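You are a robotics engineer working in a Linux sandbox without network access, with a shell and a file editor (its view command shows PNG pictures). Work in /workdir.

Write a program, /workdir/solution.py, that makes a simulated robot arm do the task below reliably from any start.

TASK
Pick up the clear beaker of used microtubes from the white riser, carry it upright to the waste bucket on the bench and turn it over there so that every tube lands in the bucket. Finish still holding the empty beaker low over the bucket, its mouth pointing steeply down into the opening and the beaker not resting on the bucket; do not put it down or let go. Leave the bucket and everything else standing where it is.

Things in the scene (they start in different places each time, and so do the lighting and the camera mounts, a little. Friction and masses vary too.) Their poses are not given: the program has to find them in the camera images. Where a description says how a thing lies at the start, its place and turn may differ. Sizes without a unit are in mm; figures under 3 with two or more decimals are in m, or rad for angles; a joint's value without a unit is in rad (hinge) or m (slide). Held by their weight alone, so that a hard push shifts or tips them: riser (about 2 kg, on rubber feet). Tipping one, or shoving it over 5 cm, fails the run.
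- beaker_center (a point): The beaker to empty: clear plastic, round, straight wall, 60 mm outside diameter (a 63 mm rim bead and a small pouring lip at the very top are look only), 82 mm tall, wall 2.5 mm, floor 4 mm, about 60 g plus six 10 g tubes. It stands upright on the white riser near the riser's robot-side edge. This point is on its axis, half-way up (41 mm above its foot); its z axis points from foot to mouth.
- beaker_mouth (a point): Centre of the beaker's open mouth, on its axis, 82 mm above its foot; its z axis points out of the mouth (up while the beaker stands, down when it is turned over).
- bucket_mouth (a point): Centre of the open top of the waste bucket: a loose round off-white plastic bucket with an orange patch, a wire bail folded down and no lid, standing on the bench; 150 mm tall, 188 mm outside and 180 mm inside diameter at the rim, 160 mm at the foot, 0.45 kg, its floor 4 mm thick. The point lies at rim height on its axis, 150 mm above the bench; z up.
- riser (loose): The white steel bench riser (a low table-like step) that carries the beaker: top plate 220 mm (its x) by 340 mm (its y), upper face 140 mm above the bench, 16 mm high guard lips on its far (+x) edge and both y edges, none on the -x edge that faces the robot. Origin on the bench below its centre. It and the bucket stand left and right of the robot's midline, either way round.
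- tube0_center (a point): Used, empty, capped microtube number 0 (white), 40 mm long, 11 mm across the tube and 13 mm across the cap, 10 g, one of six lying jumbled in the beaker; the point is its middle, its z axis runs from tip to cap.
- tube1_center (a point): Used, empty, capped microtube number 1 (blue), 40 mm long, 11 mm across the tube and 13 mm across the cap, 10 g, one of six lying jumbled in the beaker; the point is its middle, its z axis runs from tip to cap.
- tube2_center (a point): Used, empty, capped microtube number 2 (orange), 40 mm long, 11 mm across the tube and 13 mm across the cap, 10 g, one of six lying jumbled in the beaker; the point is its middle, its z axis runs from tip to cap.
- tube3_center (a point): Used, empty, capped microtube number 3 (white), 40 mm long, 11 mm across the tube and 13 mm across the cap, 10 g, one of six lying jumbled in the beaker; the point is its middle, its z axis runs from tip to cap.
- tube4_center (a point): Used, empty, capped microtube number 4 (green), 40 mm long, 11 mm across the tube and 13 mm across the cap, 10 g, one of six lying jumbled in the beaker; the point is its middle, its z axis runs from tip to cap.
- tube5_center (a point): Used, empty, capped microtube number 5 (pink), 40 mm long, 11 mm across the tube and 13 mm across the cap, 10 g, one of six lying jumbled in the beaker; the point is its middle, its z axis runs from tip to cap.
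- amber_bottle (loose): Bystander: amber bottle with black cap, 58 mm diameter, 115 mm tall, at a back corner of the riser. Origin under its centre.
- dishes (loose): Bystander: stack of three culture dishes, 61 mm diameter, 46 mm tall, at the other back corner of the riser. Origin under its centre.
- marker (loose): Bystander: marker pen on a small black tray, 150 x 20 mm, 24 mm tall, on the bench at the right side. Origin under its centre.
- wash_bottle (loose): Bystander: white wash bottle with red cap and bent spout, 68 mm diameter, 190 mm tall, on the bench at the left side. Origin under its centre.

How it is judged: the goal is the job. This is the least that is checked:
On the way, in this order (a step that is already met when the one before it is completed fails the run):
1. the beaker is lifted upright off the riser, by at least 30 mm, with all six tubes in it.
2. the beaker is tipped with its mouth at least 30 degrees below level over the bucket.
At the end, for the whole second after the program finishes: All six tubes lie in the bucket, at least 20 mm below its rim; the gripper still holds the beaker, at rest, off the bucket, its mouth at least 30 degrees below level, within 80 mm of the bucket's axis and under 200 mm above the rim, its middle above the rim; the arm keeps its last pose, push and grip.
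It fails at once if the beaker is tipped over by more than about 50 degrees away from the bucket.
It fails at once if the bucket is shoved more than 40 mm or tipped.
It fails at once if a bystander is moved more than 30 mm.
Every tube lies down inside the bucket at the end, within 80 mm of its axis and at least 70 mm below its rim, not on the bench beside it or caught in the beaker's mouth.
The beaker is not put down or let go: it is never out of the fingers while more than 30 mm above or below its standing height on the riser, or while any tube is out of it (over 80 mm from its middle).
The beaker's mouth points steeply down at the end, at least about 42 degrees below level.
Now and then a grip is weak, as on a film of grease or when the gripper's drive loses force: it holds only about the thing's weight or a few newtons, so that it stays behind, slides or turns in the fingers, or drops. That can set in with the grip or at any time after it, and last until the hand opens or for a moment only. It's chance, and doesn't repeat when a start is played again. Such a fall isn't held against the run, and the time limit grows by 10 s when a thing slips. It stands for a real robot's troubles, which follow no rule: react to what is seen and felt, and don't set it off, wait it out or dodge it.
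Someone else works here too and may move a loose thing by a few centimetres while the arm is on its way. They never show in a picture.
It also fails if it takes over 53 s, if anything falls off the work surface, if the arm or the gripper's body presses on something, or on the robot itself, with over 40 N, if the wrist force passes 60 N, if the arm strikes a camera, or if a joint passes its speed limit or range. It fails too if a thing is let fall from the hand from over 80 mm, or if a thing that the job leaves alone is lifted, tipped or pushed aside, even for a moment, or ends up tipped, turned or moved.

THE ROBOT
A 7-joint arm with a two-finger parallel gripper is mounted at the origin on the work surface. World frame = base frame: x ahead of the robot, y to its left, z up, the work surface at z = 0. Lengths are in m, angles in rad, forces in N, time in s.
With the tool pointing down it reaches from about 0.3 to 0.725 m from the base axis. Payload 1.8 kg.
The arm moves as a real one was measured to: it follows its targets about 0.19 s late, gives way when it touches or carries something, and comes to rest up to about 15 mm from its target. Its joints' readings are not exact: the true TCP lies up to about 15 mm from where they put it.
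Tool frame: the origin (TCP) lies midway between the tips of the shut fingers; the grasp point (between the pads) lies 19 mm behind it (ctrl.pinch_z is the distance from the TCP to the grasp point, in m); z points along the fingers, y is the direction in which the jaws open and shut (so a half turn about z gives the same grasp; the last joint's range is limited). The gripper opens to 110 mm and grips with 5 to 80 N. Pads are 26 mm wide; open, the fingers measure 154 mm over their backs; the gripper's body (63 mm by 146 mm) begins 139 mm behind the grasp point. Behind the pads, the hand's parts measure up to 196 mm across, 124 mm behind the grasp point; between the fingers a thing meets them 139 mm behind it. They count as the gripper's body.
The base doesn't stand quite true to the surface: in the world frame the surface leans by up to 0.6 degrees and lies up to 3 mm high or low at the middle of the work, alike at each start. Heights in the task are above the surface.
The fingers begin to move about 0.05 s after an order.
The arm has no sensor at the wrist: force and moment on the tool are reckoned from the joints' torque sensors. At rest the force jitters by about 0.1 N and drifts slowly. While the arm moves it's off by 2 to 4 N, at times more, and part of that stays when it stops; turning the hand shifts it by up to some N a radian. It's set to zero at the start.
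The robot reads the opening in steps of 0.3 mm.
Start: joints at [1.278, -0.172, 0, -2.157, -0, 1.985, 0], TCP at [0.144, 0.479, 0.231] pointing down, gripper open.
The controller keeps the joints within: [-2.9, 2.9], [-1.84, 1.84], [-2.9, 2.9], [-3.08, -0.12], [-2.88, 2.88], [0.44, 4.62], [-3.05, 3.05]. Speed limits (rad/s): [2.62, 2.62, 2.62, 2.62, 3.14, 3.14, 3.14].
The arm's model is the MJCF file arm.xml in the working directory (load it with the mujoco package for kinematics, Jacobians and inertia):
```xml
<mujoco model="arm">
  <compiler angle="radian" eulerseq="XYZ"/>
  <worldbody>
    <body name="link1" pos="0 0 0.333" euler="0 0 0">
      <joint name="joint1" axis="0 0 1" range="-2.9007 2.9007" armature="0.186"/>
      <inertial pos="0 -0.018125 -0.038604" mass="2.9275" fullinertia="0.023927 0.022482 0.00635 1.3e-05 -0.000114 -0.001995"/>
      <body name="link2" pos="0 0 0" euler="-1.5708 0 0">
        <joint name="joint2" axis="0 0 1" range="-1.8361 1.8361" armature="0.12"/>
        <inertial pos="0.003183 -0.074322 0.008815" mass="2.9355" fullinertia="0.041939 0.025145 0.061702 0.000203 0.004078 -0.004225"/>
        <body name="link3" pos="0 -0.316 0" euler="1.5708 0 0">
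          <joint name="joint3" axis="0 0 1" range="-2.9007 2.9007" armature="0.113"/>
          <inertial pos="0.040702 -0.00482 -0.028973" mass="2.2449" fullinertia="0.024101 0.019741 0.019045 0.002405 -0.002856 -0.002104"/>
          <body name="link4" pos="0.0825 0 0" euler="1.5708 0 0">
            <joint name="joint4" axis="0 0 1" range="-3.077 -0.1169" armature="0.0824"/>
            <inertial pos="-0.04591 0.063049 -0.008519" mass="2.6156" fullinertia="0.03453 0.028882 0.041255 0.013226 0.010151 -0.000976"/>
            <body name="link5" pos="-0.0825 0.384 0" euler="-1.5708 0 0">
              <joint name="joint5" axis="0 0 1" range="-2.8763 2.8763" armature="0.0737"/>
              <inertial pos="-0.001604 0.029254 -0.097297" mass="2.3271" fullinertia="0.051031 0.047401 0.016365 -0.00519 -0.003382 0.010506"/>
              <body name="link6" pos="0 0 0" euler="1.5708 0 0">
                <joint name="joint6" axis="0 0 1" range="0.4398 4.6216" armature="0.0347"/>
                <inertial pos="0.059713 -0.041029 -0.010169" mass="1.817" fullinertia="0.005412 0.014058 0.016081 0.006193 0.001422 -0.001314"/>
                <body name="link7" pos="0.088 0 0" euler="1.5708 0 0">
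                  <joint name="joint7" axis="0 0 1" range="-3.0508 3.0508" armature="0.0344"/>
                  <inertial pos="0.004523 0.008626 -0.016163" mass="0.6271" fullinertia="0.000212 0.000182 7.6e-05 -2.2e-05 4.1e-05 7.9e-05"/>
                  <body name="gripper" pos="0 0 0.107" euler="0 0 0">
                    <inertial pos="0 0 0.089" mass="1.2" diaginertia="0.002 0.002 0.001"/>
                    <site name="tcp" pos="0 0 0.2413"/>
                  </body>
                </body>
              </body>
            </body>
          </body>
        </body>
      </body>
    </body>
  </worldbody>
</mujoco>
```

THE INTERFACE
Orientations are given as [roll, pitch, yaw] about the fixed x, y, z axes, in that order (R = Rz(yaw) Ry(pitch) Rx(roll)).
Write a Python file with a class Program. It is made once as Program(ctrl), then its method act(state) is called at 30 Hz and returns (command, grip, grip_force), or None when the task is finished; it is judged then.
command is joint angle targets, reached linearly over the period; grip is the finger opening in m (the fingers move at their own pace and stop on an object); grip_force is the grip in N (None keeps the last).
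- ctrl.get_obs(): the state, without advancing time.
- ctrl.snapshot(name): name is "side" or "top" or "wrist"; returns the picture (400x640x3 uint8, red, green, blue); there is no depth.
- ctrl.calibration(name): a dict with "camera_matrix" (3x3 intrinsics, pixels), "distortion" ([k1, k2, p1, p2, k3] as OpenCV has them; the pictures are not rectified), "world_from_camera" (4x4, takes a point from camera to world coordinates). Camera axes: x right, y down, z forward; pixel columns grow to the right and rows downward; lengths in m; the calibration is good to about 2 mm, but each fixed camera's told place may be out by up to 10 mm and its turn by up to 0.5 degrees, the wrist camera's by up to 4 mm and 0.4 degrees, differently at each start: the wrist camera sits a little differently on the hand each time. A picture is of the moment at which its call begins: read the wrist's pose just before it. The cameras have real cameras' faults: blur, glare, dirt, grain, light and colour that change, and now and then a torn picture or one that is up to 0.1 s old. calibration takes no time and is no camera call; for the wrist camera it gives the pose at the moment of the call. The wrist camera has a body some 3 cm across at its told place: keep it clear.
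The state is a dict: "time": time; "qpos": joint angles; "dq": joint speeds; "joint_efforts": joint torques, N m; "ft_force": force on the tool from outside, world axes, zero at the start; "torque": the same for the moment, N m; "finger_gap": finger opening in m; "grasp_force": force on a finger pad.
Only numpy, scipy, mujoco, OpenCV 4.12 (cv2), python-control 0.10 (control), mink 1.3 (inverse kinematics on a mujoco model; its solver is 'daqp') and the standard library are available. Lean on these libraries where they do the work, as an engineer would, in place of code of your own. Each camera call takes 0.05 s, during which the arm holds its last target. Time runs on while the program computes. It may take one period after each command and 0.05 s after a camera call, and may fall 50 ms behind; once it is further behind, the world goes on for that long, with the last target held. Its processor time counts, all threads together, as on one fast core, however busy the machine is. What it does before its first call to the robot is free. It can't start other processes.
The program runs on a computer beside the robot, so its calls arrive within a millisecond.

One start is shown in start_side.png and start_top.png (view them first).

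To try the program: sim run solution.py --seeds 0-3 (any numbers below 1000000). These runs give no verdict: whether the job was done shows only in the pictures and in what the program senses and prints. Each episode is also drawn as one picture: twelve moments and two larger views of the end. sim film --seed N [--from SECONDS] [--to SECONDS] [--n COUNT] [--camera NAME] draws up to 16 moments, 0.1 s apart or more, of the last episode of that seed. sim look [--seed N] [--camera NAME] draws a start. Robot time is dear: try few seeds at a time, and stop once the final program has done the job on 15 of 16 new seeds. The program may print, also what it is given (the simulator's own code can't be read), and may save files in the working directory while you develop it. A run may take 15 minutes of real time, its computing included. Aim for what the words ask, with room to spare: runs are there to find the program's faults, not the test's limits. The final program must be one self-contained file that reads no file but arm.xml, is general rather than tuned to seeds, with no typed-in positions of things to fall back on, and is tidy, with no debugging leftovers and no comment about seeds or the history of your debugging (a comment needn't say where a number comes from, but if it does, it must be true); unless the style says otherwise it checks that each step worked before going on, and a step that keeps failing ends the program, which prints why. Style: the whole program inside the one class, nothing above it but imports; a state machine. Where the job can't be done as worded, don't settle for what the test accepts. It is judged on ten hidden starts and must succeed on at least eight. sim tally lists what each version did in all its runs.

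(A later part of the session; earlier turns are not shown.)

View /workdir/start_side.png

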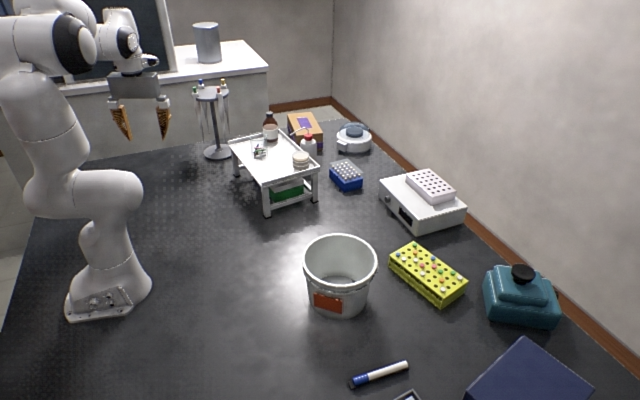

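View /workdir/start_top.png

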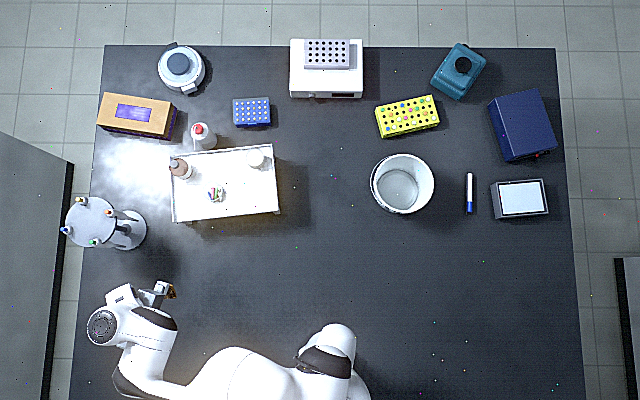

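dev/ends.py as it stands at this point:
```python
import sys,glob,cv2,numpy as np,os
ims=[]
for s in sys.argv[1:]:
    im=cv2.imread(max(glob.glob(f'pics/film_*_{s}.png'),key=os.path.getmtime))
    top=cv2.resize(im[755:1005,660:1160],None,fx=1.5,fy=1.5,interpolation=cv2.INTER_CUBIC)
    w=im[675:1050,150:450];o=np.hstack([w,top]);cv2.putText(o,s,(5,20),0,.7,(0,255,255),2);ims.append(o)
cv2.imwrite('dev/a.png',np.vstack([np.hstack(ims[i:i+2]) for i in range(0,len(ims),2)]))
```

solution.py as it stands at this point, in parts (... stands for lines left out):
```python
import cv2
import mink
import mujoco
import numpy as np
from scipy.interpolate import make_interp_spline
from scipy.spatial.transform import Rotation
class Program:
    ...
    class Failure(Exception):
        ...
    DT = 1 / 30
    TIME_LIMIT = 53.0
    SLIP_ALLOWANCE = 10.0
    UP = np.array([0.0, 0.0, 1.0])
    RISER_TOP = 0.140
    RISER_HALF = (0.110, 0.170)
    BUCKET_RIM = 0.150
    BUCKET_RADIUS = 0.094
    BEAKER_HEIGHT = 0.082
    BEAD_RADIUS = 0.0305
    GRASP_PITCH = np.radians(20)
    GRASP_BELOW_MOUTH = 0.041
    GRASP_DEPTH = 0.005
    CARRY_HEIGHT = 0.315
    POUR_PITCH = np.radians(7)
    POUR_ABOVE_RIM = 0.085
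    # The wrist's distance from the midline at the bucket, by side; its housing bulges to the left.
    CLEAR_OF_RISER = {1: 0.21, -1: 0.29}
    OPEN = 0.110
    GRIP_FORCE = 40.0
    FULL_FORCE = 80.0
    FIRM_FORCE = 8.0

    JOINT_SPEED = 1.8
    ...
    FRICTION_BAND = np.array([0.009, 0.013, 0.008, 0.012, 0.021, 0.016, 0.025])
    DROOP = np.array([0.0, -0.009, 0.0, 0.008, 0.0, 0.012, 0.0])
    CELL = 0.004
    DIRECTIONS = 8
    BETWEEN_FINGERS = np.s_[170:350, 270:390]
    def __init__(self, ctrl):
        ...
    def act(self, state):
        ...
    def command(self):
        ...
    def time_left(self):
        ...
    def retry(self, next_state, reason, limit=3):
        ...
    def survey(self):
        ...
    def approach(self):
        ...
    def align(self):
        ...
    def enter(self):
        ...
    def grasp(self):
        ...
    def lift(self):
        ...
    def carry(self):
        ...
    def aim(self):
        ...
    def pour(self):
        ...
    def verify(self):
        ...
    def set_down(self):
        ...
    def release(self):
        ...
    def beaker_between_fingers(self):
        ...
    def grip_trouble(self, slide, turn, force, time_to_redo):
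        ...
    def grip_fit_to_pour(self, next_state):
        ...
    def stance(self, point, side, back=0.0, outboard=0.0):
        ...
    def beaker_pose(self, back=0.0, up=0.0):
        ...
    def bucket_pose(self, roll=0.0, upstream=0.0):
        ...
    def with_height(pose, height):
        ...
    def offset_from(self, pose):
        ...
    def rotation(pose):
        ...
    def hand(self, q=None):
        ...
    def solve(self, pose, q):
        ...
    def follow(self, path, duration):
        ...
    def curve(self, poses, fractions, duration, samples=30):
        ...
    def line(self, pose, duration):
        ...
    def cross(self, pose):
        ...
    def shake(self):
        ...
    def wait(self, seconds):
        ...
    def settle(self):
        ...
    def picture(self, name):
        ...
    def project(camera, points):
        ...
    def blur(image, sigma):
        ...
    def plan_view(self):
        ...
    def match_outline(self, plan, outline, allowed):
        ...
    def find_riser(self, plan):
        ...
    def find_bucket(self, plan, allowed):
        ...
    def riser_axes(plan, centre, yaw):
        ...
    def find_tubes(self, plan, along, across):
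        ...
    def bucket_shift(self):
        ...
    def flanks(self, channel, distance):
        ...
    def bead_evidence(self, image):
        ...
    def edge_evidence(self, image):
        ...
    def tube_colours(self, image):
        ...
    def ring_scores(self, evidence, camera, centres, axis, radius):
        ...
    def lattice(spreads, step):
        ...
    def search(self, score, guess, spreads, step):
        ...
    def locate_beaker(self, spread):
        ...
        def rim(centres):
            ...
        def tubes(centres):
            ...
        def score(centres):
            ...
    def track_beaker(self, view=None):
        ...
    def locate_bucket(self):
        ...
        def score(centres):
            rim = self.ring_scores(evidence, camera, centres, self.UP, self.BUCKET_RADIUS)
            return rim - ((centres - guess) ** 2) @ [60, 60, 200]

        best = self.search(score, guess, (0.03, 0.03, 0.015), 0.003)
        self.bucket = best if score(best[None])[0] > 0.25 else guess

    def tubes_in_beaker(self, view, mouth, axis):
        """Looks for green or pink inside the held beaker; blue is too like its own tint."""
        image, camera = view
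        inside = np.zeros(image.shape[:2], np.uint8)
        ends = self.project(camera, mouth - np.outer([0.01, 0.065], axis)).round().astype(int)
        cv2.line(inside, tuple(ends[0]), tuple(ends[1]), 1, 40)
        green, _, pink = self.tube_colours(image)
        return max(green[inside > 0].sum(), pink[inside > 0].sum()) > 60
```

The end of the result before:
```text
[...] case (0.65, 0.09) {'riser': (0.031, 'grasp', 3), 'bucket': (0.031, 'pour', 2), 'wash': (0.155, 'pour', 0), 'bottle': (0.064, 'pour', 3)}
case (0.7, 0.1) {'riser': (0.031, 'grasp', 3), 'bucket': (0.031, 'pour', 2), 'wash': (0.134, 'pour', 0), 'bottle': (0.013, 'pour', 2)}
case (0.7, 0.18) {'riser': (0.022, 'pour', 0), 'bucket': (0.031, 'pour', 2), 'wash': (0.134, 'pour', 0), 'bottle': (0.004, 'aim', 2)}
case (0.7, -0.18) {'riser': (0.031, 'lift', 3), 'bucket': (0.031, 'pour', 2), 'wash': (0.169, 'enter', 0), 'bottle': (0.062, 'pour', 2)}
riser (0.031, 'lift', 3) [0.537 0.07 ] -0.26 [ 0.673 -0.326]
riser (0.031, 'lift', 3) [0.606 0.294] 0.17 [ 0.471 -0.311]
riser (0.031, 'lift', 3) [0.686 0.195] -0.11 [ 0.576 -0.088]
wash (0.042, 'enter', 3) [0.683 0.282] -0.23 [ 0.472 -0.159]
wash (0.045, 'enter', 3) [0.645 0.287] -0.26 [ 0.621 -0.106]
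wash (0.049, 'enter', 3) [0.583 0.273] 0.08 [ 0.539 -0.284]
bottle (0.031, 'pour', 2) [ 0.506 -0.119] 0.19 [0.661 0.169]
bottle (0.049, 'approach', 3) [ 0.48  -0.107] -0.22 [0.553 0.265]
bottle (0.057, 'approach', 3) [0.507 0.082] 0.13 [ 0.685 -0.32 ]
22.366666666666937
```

```bash
cd /workdir; sed -i 's/{1: 0.21, -1: 0.29}/{1: 0.245, -1: 0.29}/' solution.py; awk 'length>120' solution.py; export OMP_NUM_THREADS=1; python dev/dry.py > dev/o1 & python dev/clear.py "{1:.245,-1:.29}" | awk '{c[$1]++} $1=="case"||c[$1]<=1'; wait; cat dev/o1; sim run solution.py --seeds 3000-3007 | grep -v -e drawn -e printed; python dev/ends.py $(seq 3000 3007)
```

View /workdir/dev/a.png

```text
case (0.675, -0.14) {'riser': (0.031, 'lift', 3), 'bucket': (0.031, 'pour', 2), 'wash': (0.174, 'approach', 3), 'bottle': (0.066, 'carry', 3)}
case (0.65, 0.09) {'riser': (0.031, 'grasp', 3), 'bucket': (0.031, 'pour', 2), 'wash': (0.05, 'pour', 0), 'bottle': (0.077, 'carry', 3)}
case (0.7, 0.1) {'riser': (0.031, 'grasp', 3), 'bucket': (0.031, 'pour', 2), 'wash': (0.036, 'pour', 0), 'bottle': (0.059, 'pour', 2)}
case (0.7, 0.18) {'riser': (0.031, 'grasp', 3), 'bucket': (0.031, 'pour', 2), 'wash': (0.049, 'pour', 0), 'bottle': (0.043, 'pour', 2)}
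case (0.7, -0.18) {'riser': (0.031, 'lift', 3), 'bucket': (0.031, 'pour', 2), 'wash': (0.169, 'enter', 0), 'bottle': (0.062, 'pour', 2)}
riser (0.031, 'lift', 3) [0.537 0.07 ] -0.26 [ 0.673 -0.326]
bucket (0.031, 'pour', 2) [0.537 0.07 ] -0.26 [ 0.673 -0.326]
wash (0.037, 'pour', 0) [ 0.686 -0.201] -0.01 [0.695 0.103]
bottle (0.049, 'approach', 3) [ 0.48  -0.107] -0.22 [0.553 0.265]
22.366666666666937
{'step': np.float64(1.8061338553536113), 'marg': np.float64(0.0600000000000005), 'wz': np.float64(0.187804025802293), 'wr': np.float64(0.2482020878697037), 'tilt': np.float64(0.002705551434096333), 'acc': 0, 'stand': np.float64(0.12942240985059014), 'where': ((0.37, 0.05), (0.45, 0.08), 1, 'approach', array([0.27, 0.57, 0.41]), array([0.2 , 0.31, 0.62]))} {0: (20.166666666666828, 23.300000000000317), 1: (42.633333333333475, 50.733333333333015)}
seed 3000: ran (25.57 s, 0.48 s of it while the program computed)
  peaks (forces smoothed over 0.04 s; joint_speed as a share of its limit): {'wrist_N': 2.43, 'joint_speed': 0.69}
    Done: beaker empty, mouth 62 degrees below level, 51 mm above the rim and 13 mm off the bucket's axis.
seed 3001: ran (27.2 s, 0.52 s of it while the program computed)
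  peaks (forces smoothed over 0.04 s; joint_speed as a share of its limit): {'wrist_N': 2.9, 'joint_speed': 0.69}
    Done: beaker empty, mouth 58 degrees below level, 54 mm above the rim and 4 mm off the bucket's axis.
seed 3002: ran (25.81 s, 0.46 s of it while the program computed)
  peaks (forces smoothed over 0.04 s; joint_speed as a share of its limit): {'wrist_N': 2.7, 'joint_speed': 0.69}
    Done: beaker empty, mouth 63 degrees below level, 53 mm above the rim and 9 mm off the bucket's axis.
seed 3003: ran (26.65 s, 0.5 s of it while the program computed)
  peaks (forces smoothed over 0.04 s; joint_speed as a share of its limit): {'wrist_N': 3.39, 'joint_speed': 0.6}
    Done: beaker empty, mouth 63 degrees below level, 55 mm above the rim and 6 mm off the bucket's axis.
seed 3004: ran (26.55 s, 0.53 s of it while the program computed)
  peaks (forces smoothed over 0.04 s; joint_speed as a share of its limit): {'wrist_N': 3.14, 'joint_speed': 0.67}
    Done: beaker empty, mouth 63 degrees below level, 51 mm above the rim and 9 mm off the bucket's axis.
seed 3005: ran (35.71 s, 0.57 s of it while the program computed)
  peaks (forces smoothed over 0.04 s; joint_speed as a share of its limit): {'wrist_N': 2.48, 'joint_speed': 0.68}
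    27.3 s, verify: tubes are still seen in the beaker; going to verify
    29.6 s, verify: tubes are still seen in the beaker; going to verify
    32.0 s, verify: tubes are still seen in the beaker; going to verify
    Stopped in state 'verify': tubes are still seen in the beaker, 4 times over
seed 3006: ran (25.94 s, 0.49 s of it while the program computed)
  peaks (forces smoothed over 0.04 s; joint_speed as a share of its limit): {'wrist_N': 2.63, 'joint_speed': 0.69}
    Done: beaker empty, mouth 61 degrees below level, 54 mm above the rim and 14 mm off the bucket's axis.
seed 3007: ran (27.38 s, 0.55 s of it while the program computed)
  peaks (forces smoothed over 0.04 s; joint_speed as a share of its limit): {'wrist_N': 2.89, 'joint_speed': 0.67}
    25.9 s, verify: tubes are still seen in the beaker; going to verify
    Done: beaker empty, mouth 59 degrees below level, 55 mm above the rim and 7 mm off the bucket's axis.
8 run
```

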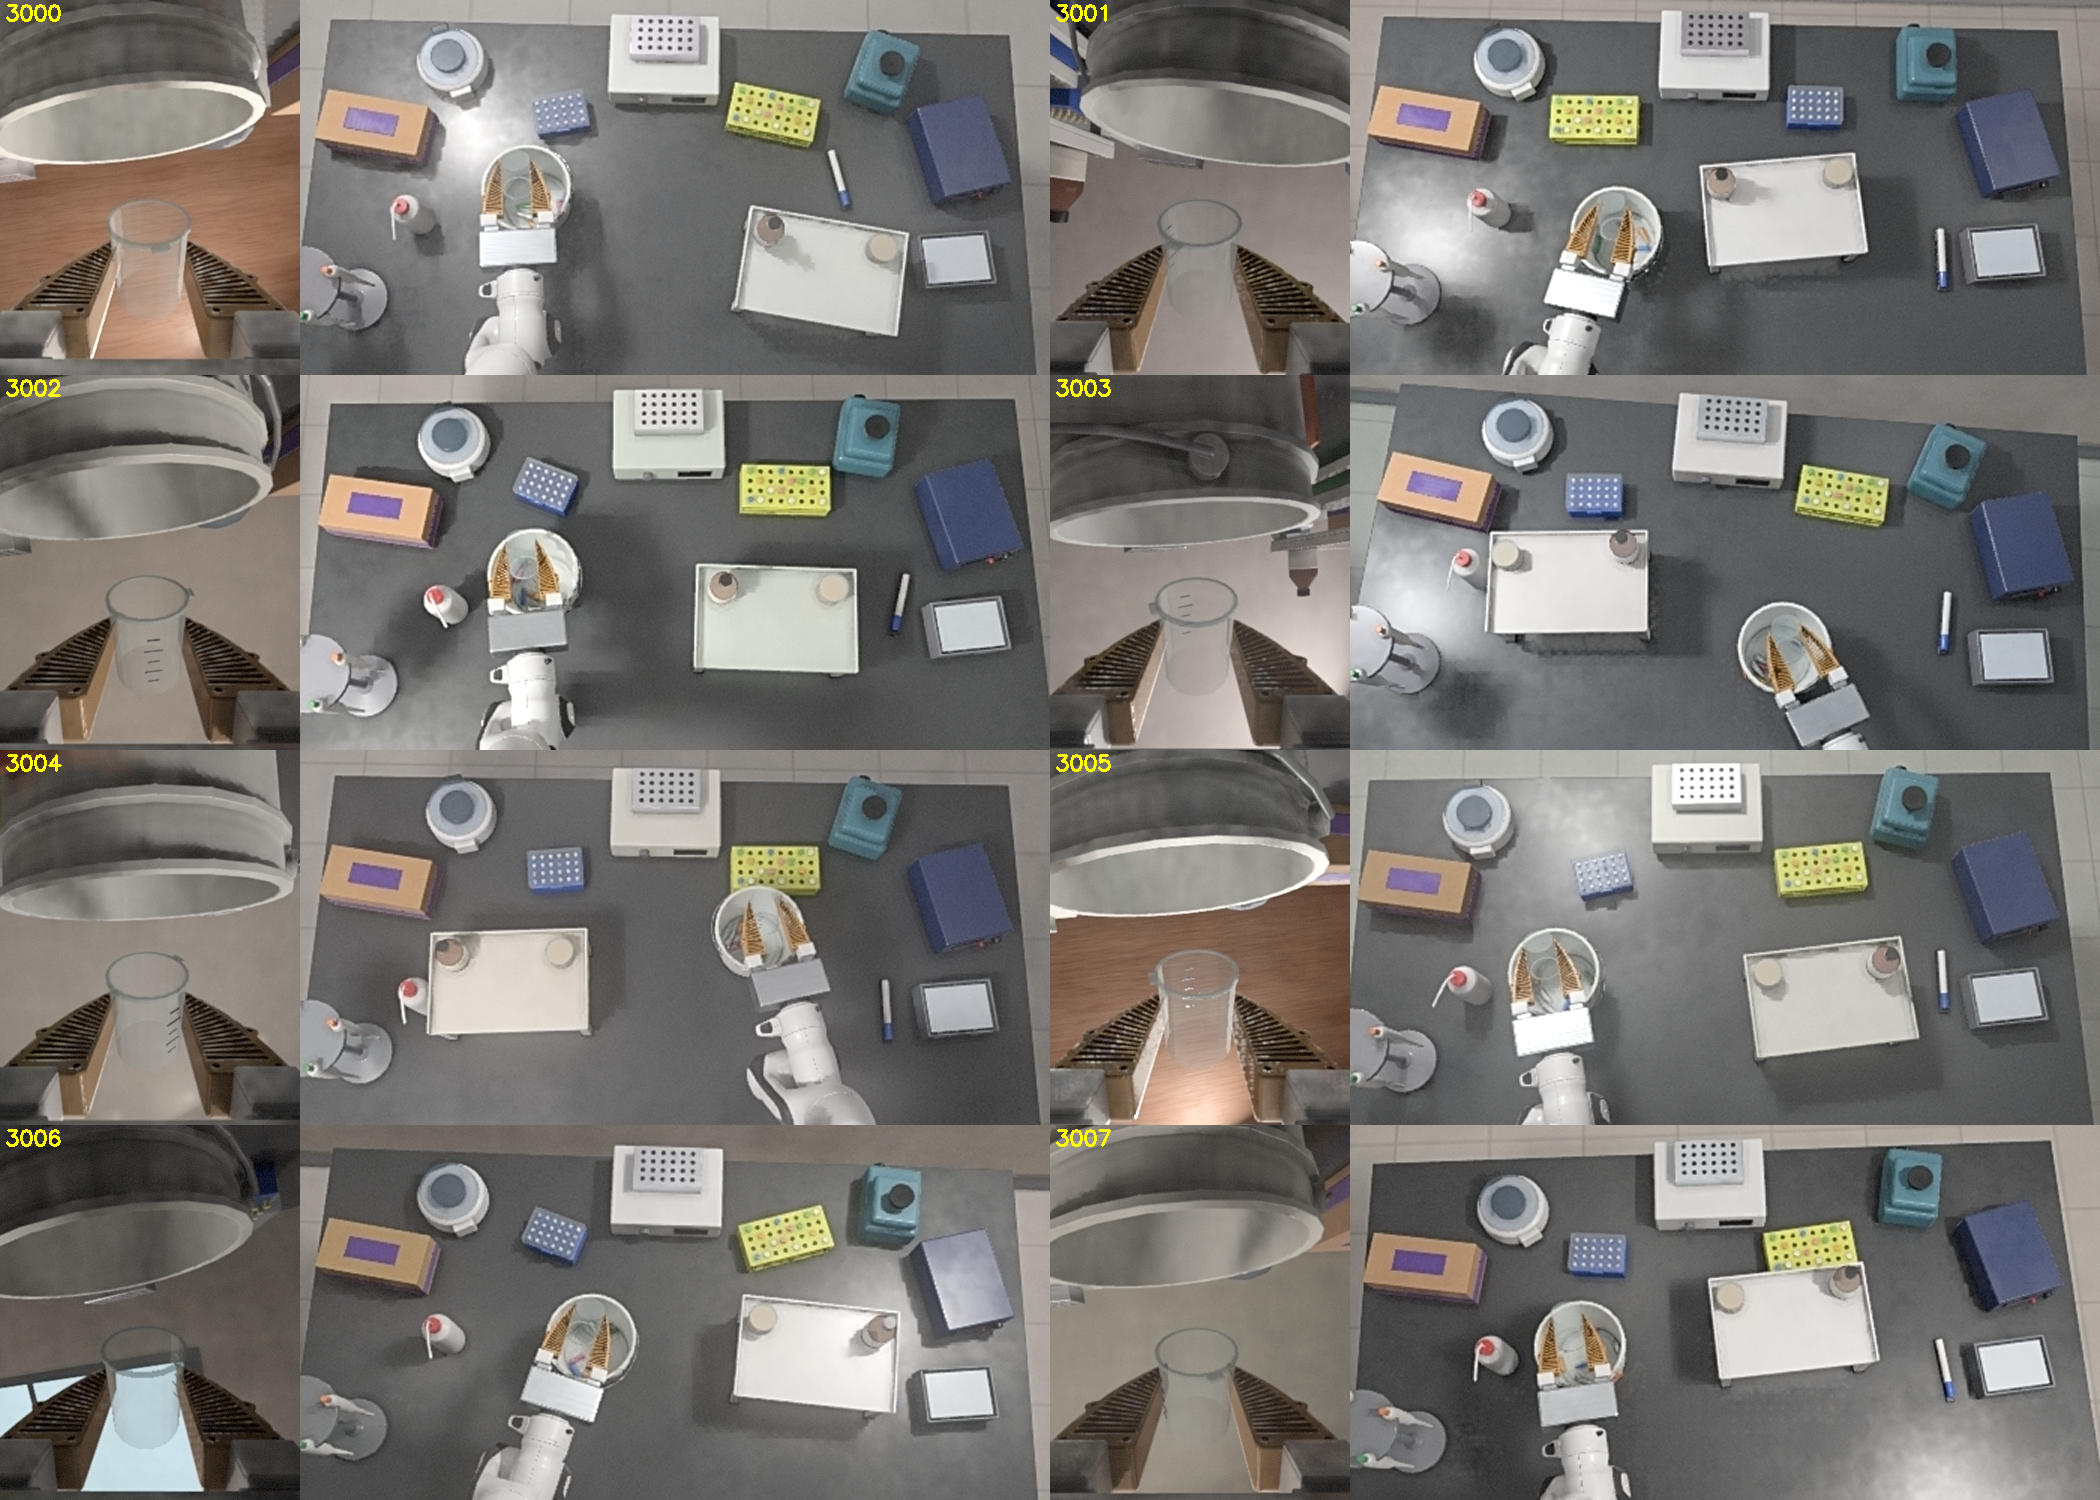

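```bash
cd /workdir; cat > dev/inject.py <<'E'

Logged=Program
class Program(Logged):
    INSPECT=False
    def shake(s):
        raise s.Failure('dev stop')
        yield
E
cat solution.py dev/tail.py dev/inject.py > dev/run.py; sim run dev/run.py --seeds 3005,3007 | grep -e key -e verify -e Done
cat > dev/t8.py <<'E'
import sys;sys.path.insert(0,'.')
import pickle,glob,cv2,numpy as np,os
from solution import Program
class C: pinch_z=.0189
P=Program(C);ims=[]
def f(im,cam,mouth,axis):
    inside=np.zeros(im.shape[:2],np.uint8)
    ends=P.project(cam,mouth-np.outer([0.01,0.065],axis)).round().astype(int);cv2.line(inside,tuple(ends[0]),tuple(ends[1]),1,40)
    r,g,b=cv2.split(np.log(P.blur(im,1.2)+20));o=[]
    for t in (g-(r+b)/2,(r+b)/2-g,b-(r+g)/2):
        h=cv2.morphologyEx(t,cv2.MORPH_TOPHAT,np.ones((21,21)));h=cv2.morphologyEx(h,cv2.MORPH_OPEN,np.ones((5,5)));o.append(np.sort(h[inside>0])[-40])
    return np.round(o,3)
for fn in sorted(glob.glob('dev/r_*.pkl'),key=os.path.getmtime):
    for d in pickle.load(open(fn,'rb'))[0]:
        if d['kind']=='trk' and d['state'] in('aim','verify'):
            im=d['im'].astype('f4');print(fn[6:12],d['state'],P.tubes_in_beaker((im,d['cam']),d['c'],d['ax']),f(im,d['cam'],d['c'],d['ax']))
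            if d['state']=='verify': ims.append(d['im'][170:340,260:400])
for fn in glob.glob('dev/d_*.pkl'):
    im,cam,p,R=pickle.load(open(fn,'rb'))[0]['end'];print('end',f(im.astype('f4'),cam,p+R@[.035,0,-.018],R@[.94,0,-.34]))
cv2.imwrite('dev/b.png',cv2.resize(np.hstack(ims[-6:]),None,fx=2,fy=2)[:,:,::-1])
E
python dev/t8.py | sort -k2,2 -s
```

View /workdir/dev/b.png

```text
    key 224462
    25.1 verify trk [] [ 40.   1. -20.] 20 gap 57.9 F 40.0
    Stopped in state 'verify': dev stop
    key 217275
    23.6 verify trk [] [ 38.   1. -21.] 20 gap 57.5 F 40.0
    Stopped in state 'verify': dev stop
end [0.012 0.01  0.014]
end [0.013 0.008 0.035]
end [0.014 0.009 0.022]
end [0.015 0.011 0.062]
225119 aim True [0.259 0.218 0.279]
246489 aim True [0.347 0.272 0.363]
212086 aim True [0.239 0.203 0.168]
248032 aim True [0.229 0.276 0.319]
210215 aim True [0.271 0.252 0.39 ]
217033 aim True [0.245 0.18  0.349]
232725 aim True [0.163 0.226 0.316]
237683 aim True [0.322 0.266 0.336]
237683 aim True [0.347 0.224 0.378]
221879 aim True [0.301 0.445 0.515]
225168 aim True [0.193 0.214 0.153]
217275 aim True [0.169 0.088 0.147]
224462 aim True [0.207 0.279 0.5  ]
225119 verify False [0.013 0.005 0.032]
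246489 verify False [0.018 0.007 0.056]
212086 verify False [0.006 0.005 0.018]
248032 verify False [0.018 0.008 0.029]
210215 verify False [0.017 0.006 0.026]
217033 verify False [0.015 0.012 0.059]
232725 verify False [0.013 0.01  0.016]
237683 verify False [0.019 0.011 0.044]
221879 verify False [0.012 0.005 0.048]
221879 verify False [0.007 0.004 0.037]
221879 verify False [0.007 0.005 0.038]
225168 verify False [0.035 0.013 0.081]
217275 verify True [0.026 0.01  0.042]
224462 verify True [0.033 0.022 0.117]
```

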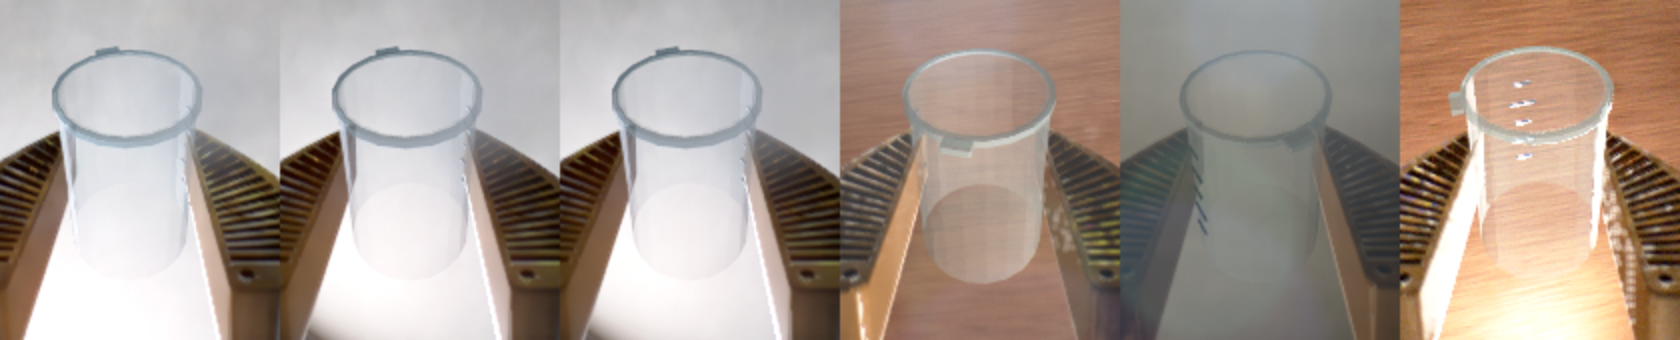

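```bash
cd /workdir; python - <<'E'
s=open('solution.py').read()
i=s.index("    def tubes_in_beaker")
s=s[:i]+'''    def tubes_in_beaker(self, view, mouth, axis):
        """Looks inside the held beaker for a tube-sized patch greener, pinker or bluer than its surroundings."""
        image, camera = view
        inside = np.zeros(image.shape[:2], np.uint8)
        ends = self.project(camera, mouth - np.outer([0.01, 0.065], axis)).round().astype(int)
        cv2.line(inside, tuple(ends[0]), tuple(ends[1]), 1, 40)
        r, g, b = cv2.split(np.log(self.blur(image, 1.2) + 20))
        for tint, least in ((g - (r + b) / 2, 0.07), ((r + b) / 2 - g, 0.07), (b - (r + g) / 2, 0.2)):
            patches = cv2.morphologyEx(tint, cv2.MORPH_TOPHAT, np.ones((21, 21)))
            patches = cv2.morphologyEx(patches, cv2.MORPH_OPEN, np.ones((5, 5)))
            if np.count_nonzero(patches[inside > 0] > least) >= 40:
                return True
        return False
'''
open('solution.py','w').write(s)
E
python dev/t8.py | grep -v ^end | awk '{print $2,$3}' | sort | uniq -c; md5sum solution.py; sim run solution.py --seeds 4000-4007 | grep -v -e drawn -e printed; python dev/ends.py $(seq 4000 4007)
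```

View /workdir/dev/a.png

```text
     13 aim True
     14 verify False
0386537a3a0c09535178f7ec66c7a39c  solution.py
seed 4000: ran (26.32 s, 0.5 s of it while the program computed)
  peaks (forces smoothed over 0.04 s; joint_speed as a share of its limit): {'wrist_N': 2.66, 'joint_speed': 0.69}
    Done: beaker empty, mouth 58 degrees below level, 55 mm above the rim and 9 mm off the bucket's axis.
seed 4001: ran (28.22 s, 0.62 s of it while the program computed)
  peaks (forces smoothed over 0.04 s; joint_speed as a share of its limit): {'wrist_N': 2.8, 'joint_speed': 0.61}
    Done: beaker empty, mouth 63 degrees below level, 54 mm above the rim and 1 mm off the bucket's axis.
seed 4002: ran (27.36 s, 0.59 s of it while the program computed)
  peaks (forces smoothed over 0.04 s; joint_speed as a share of its limit): {'wrist_N': 2.98, 'joint_speed': 0.67}
    Done: beaker empty, mouth 62 degrees below level, 57 mm above the rim and 8 mm off the bucket's axis.
seed 4003: ran (26.63 s, 0.52 s of it while the program computed)
  peaks (forces smoothed over 0.04 s; joint_speed as a share of its limit): {'wrist_N': 3.62, 'joint_speed': 0.62}
    Done: beaker empty, mouth 62 degrees below level, 54 mm above the rim and 11 mm off the bucket's axis.
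seed 4004: ran (34.24 s, 0.62 s of it while the program computed)
  peaks (forces smoothed over 0.04 s; joint_speed as a share of its limit): {'wrist_N': 3.21, 'joint_speed': 0.67}
    9.1 s, grasp: the grip is fading; squeezing harder
    9.2 s, grasp: the grip is only 5 N; going to release
    Done: beaker empty, mouth 62 degrees below level, 55 mm above the rim and 9 mm off the bucket's axis.
seed 4005: ran (27.49 s, 0.47 s of it while the program computed)
  peaks (forces smoothed over 0.04 s; joint_speed as a share of its limit): {'wrist_N': 3.8, 'joint_speed': 0.57}
    Done: beaker empty, mouth 62 degrees below level, 55 mm above the rim and 11 mm off the bucket's axis.
seed 4006: ran (25.84 s, 0.49 s of it while the program computed)
  peaks (forces smoothed over 0.04 s; joint_speed as a share of its limit): {'wrist_N': 2.71, 'joint_speed': 0.67}
    Done: beaker empty, mouth 62 degrees below level, 52 mm above the rim and 8 mm off the bucket's axis.
seed 4007: ran (26.38 s, 0.53 s of it while the program computed)
  peaks (forces smoothed over 0.04 s; joint_speed as a share of its limit): {'wrist_N': 2.68, 'joint_speed': 0.69}
    Done: beaker empty, mouth 61 degrees below level, 51 mm above the rim and 11 mm off the bucket's axis.
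8 run
```

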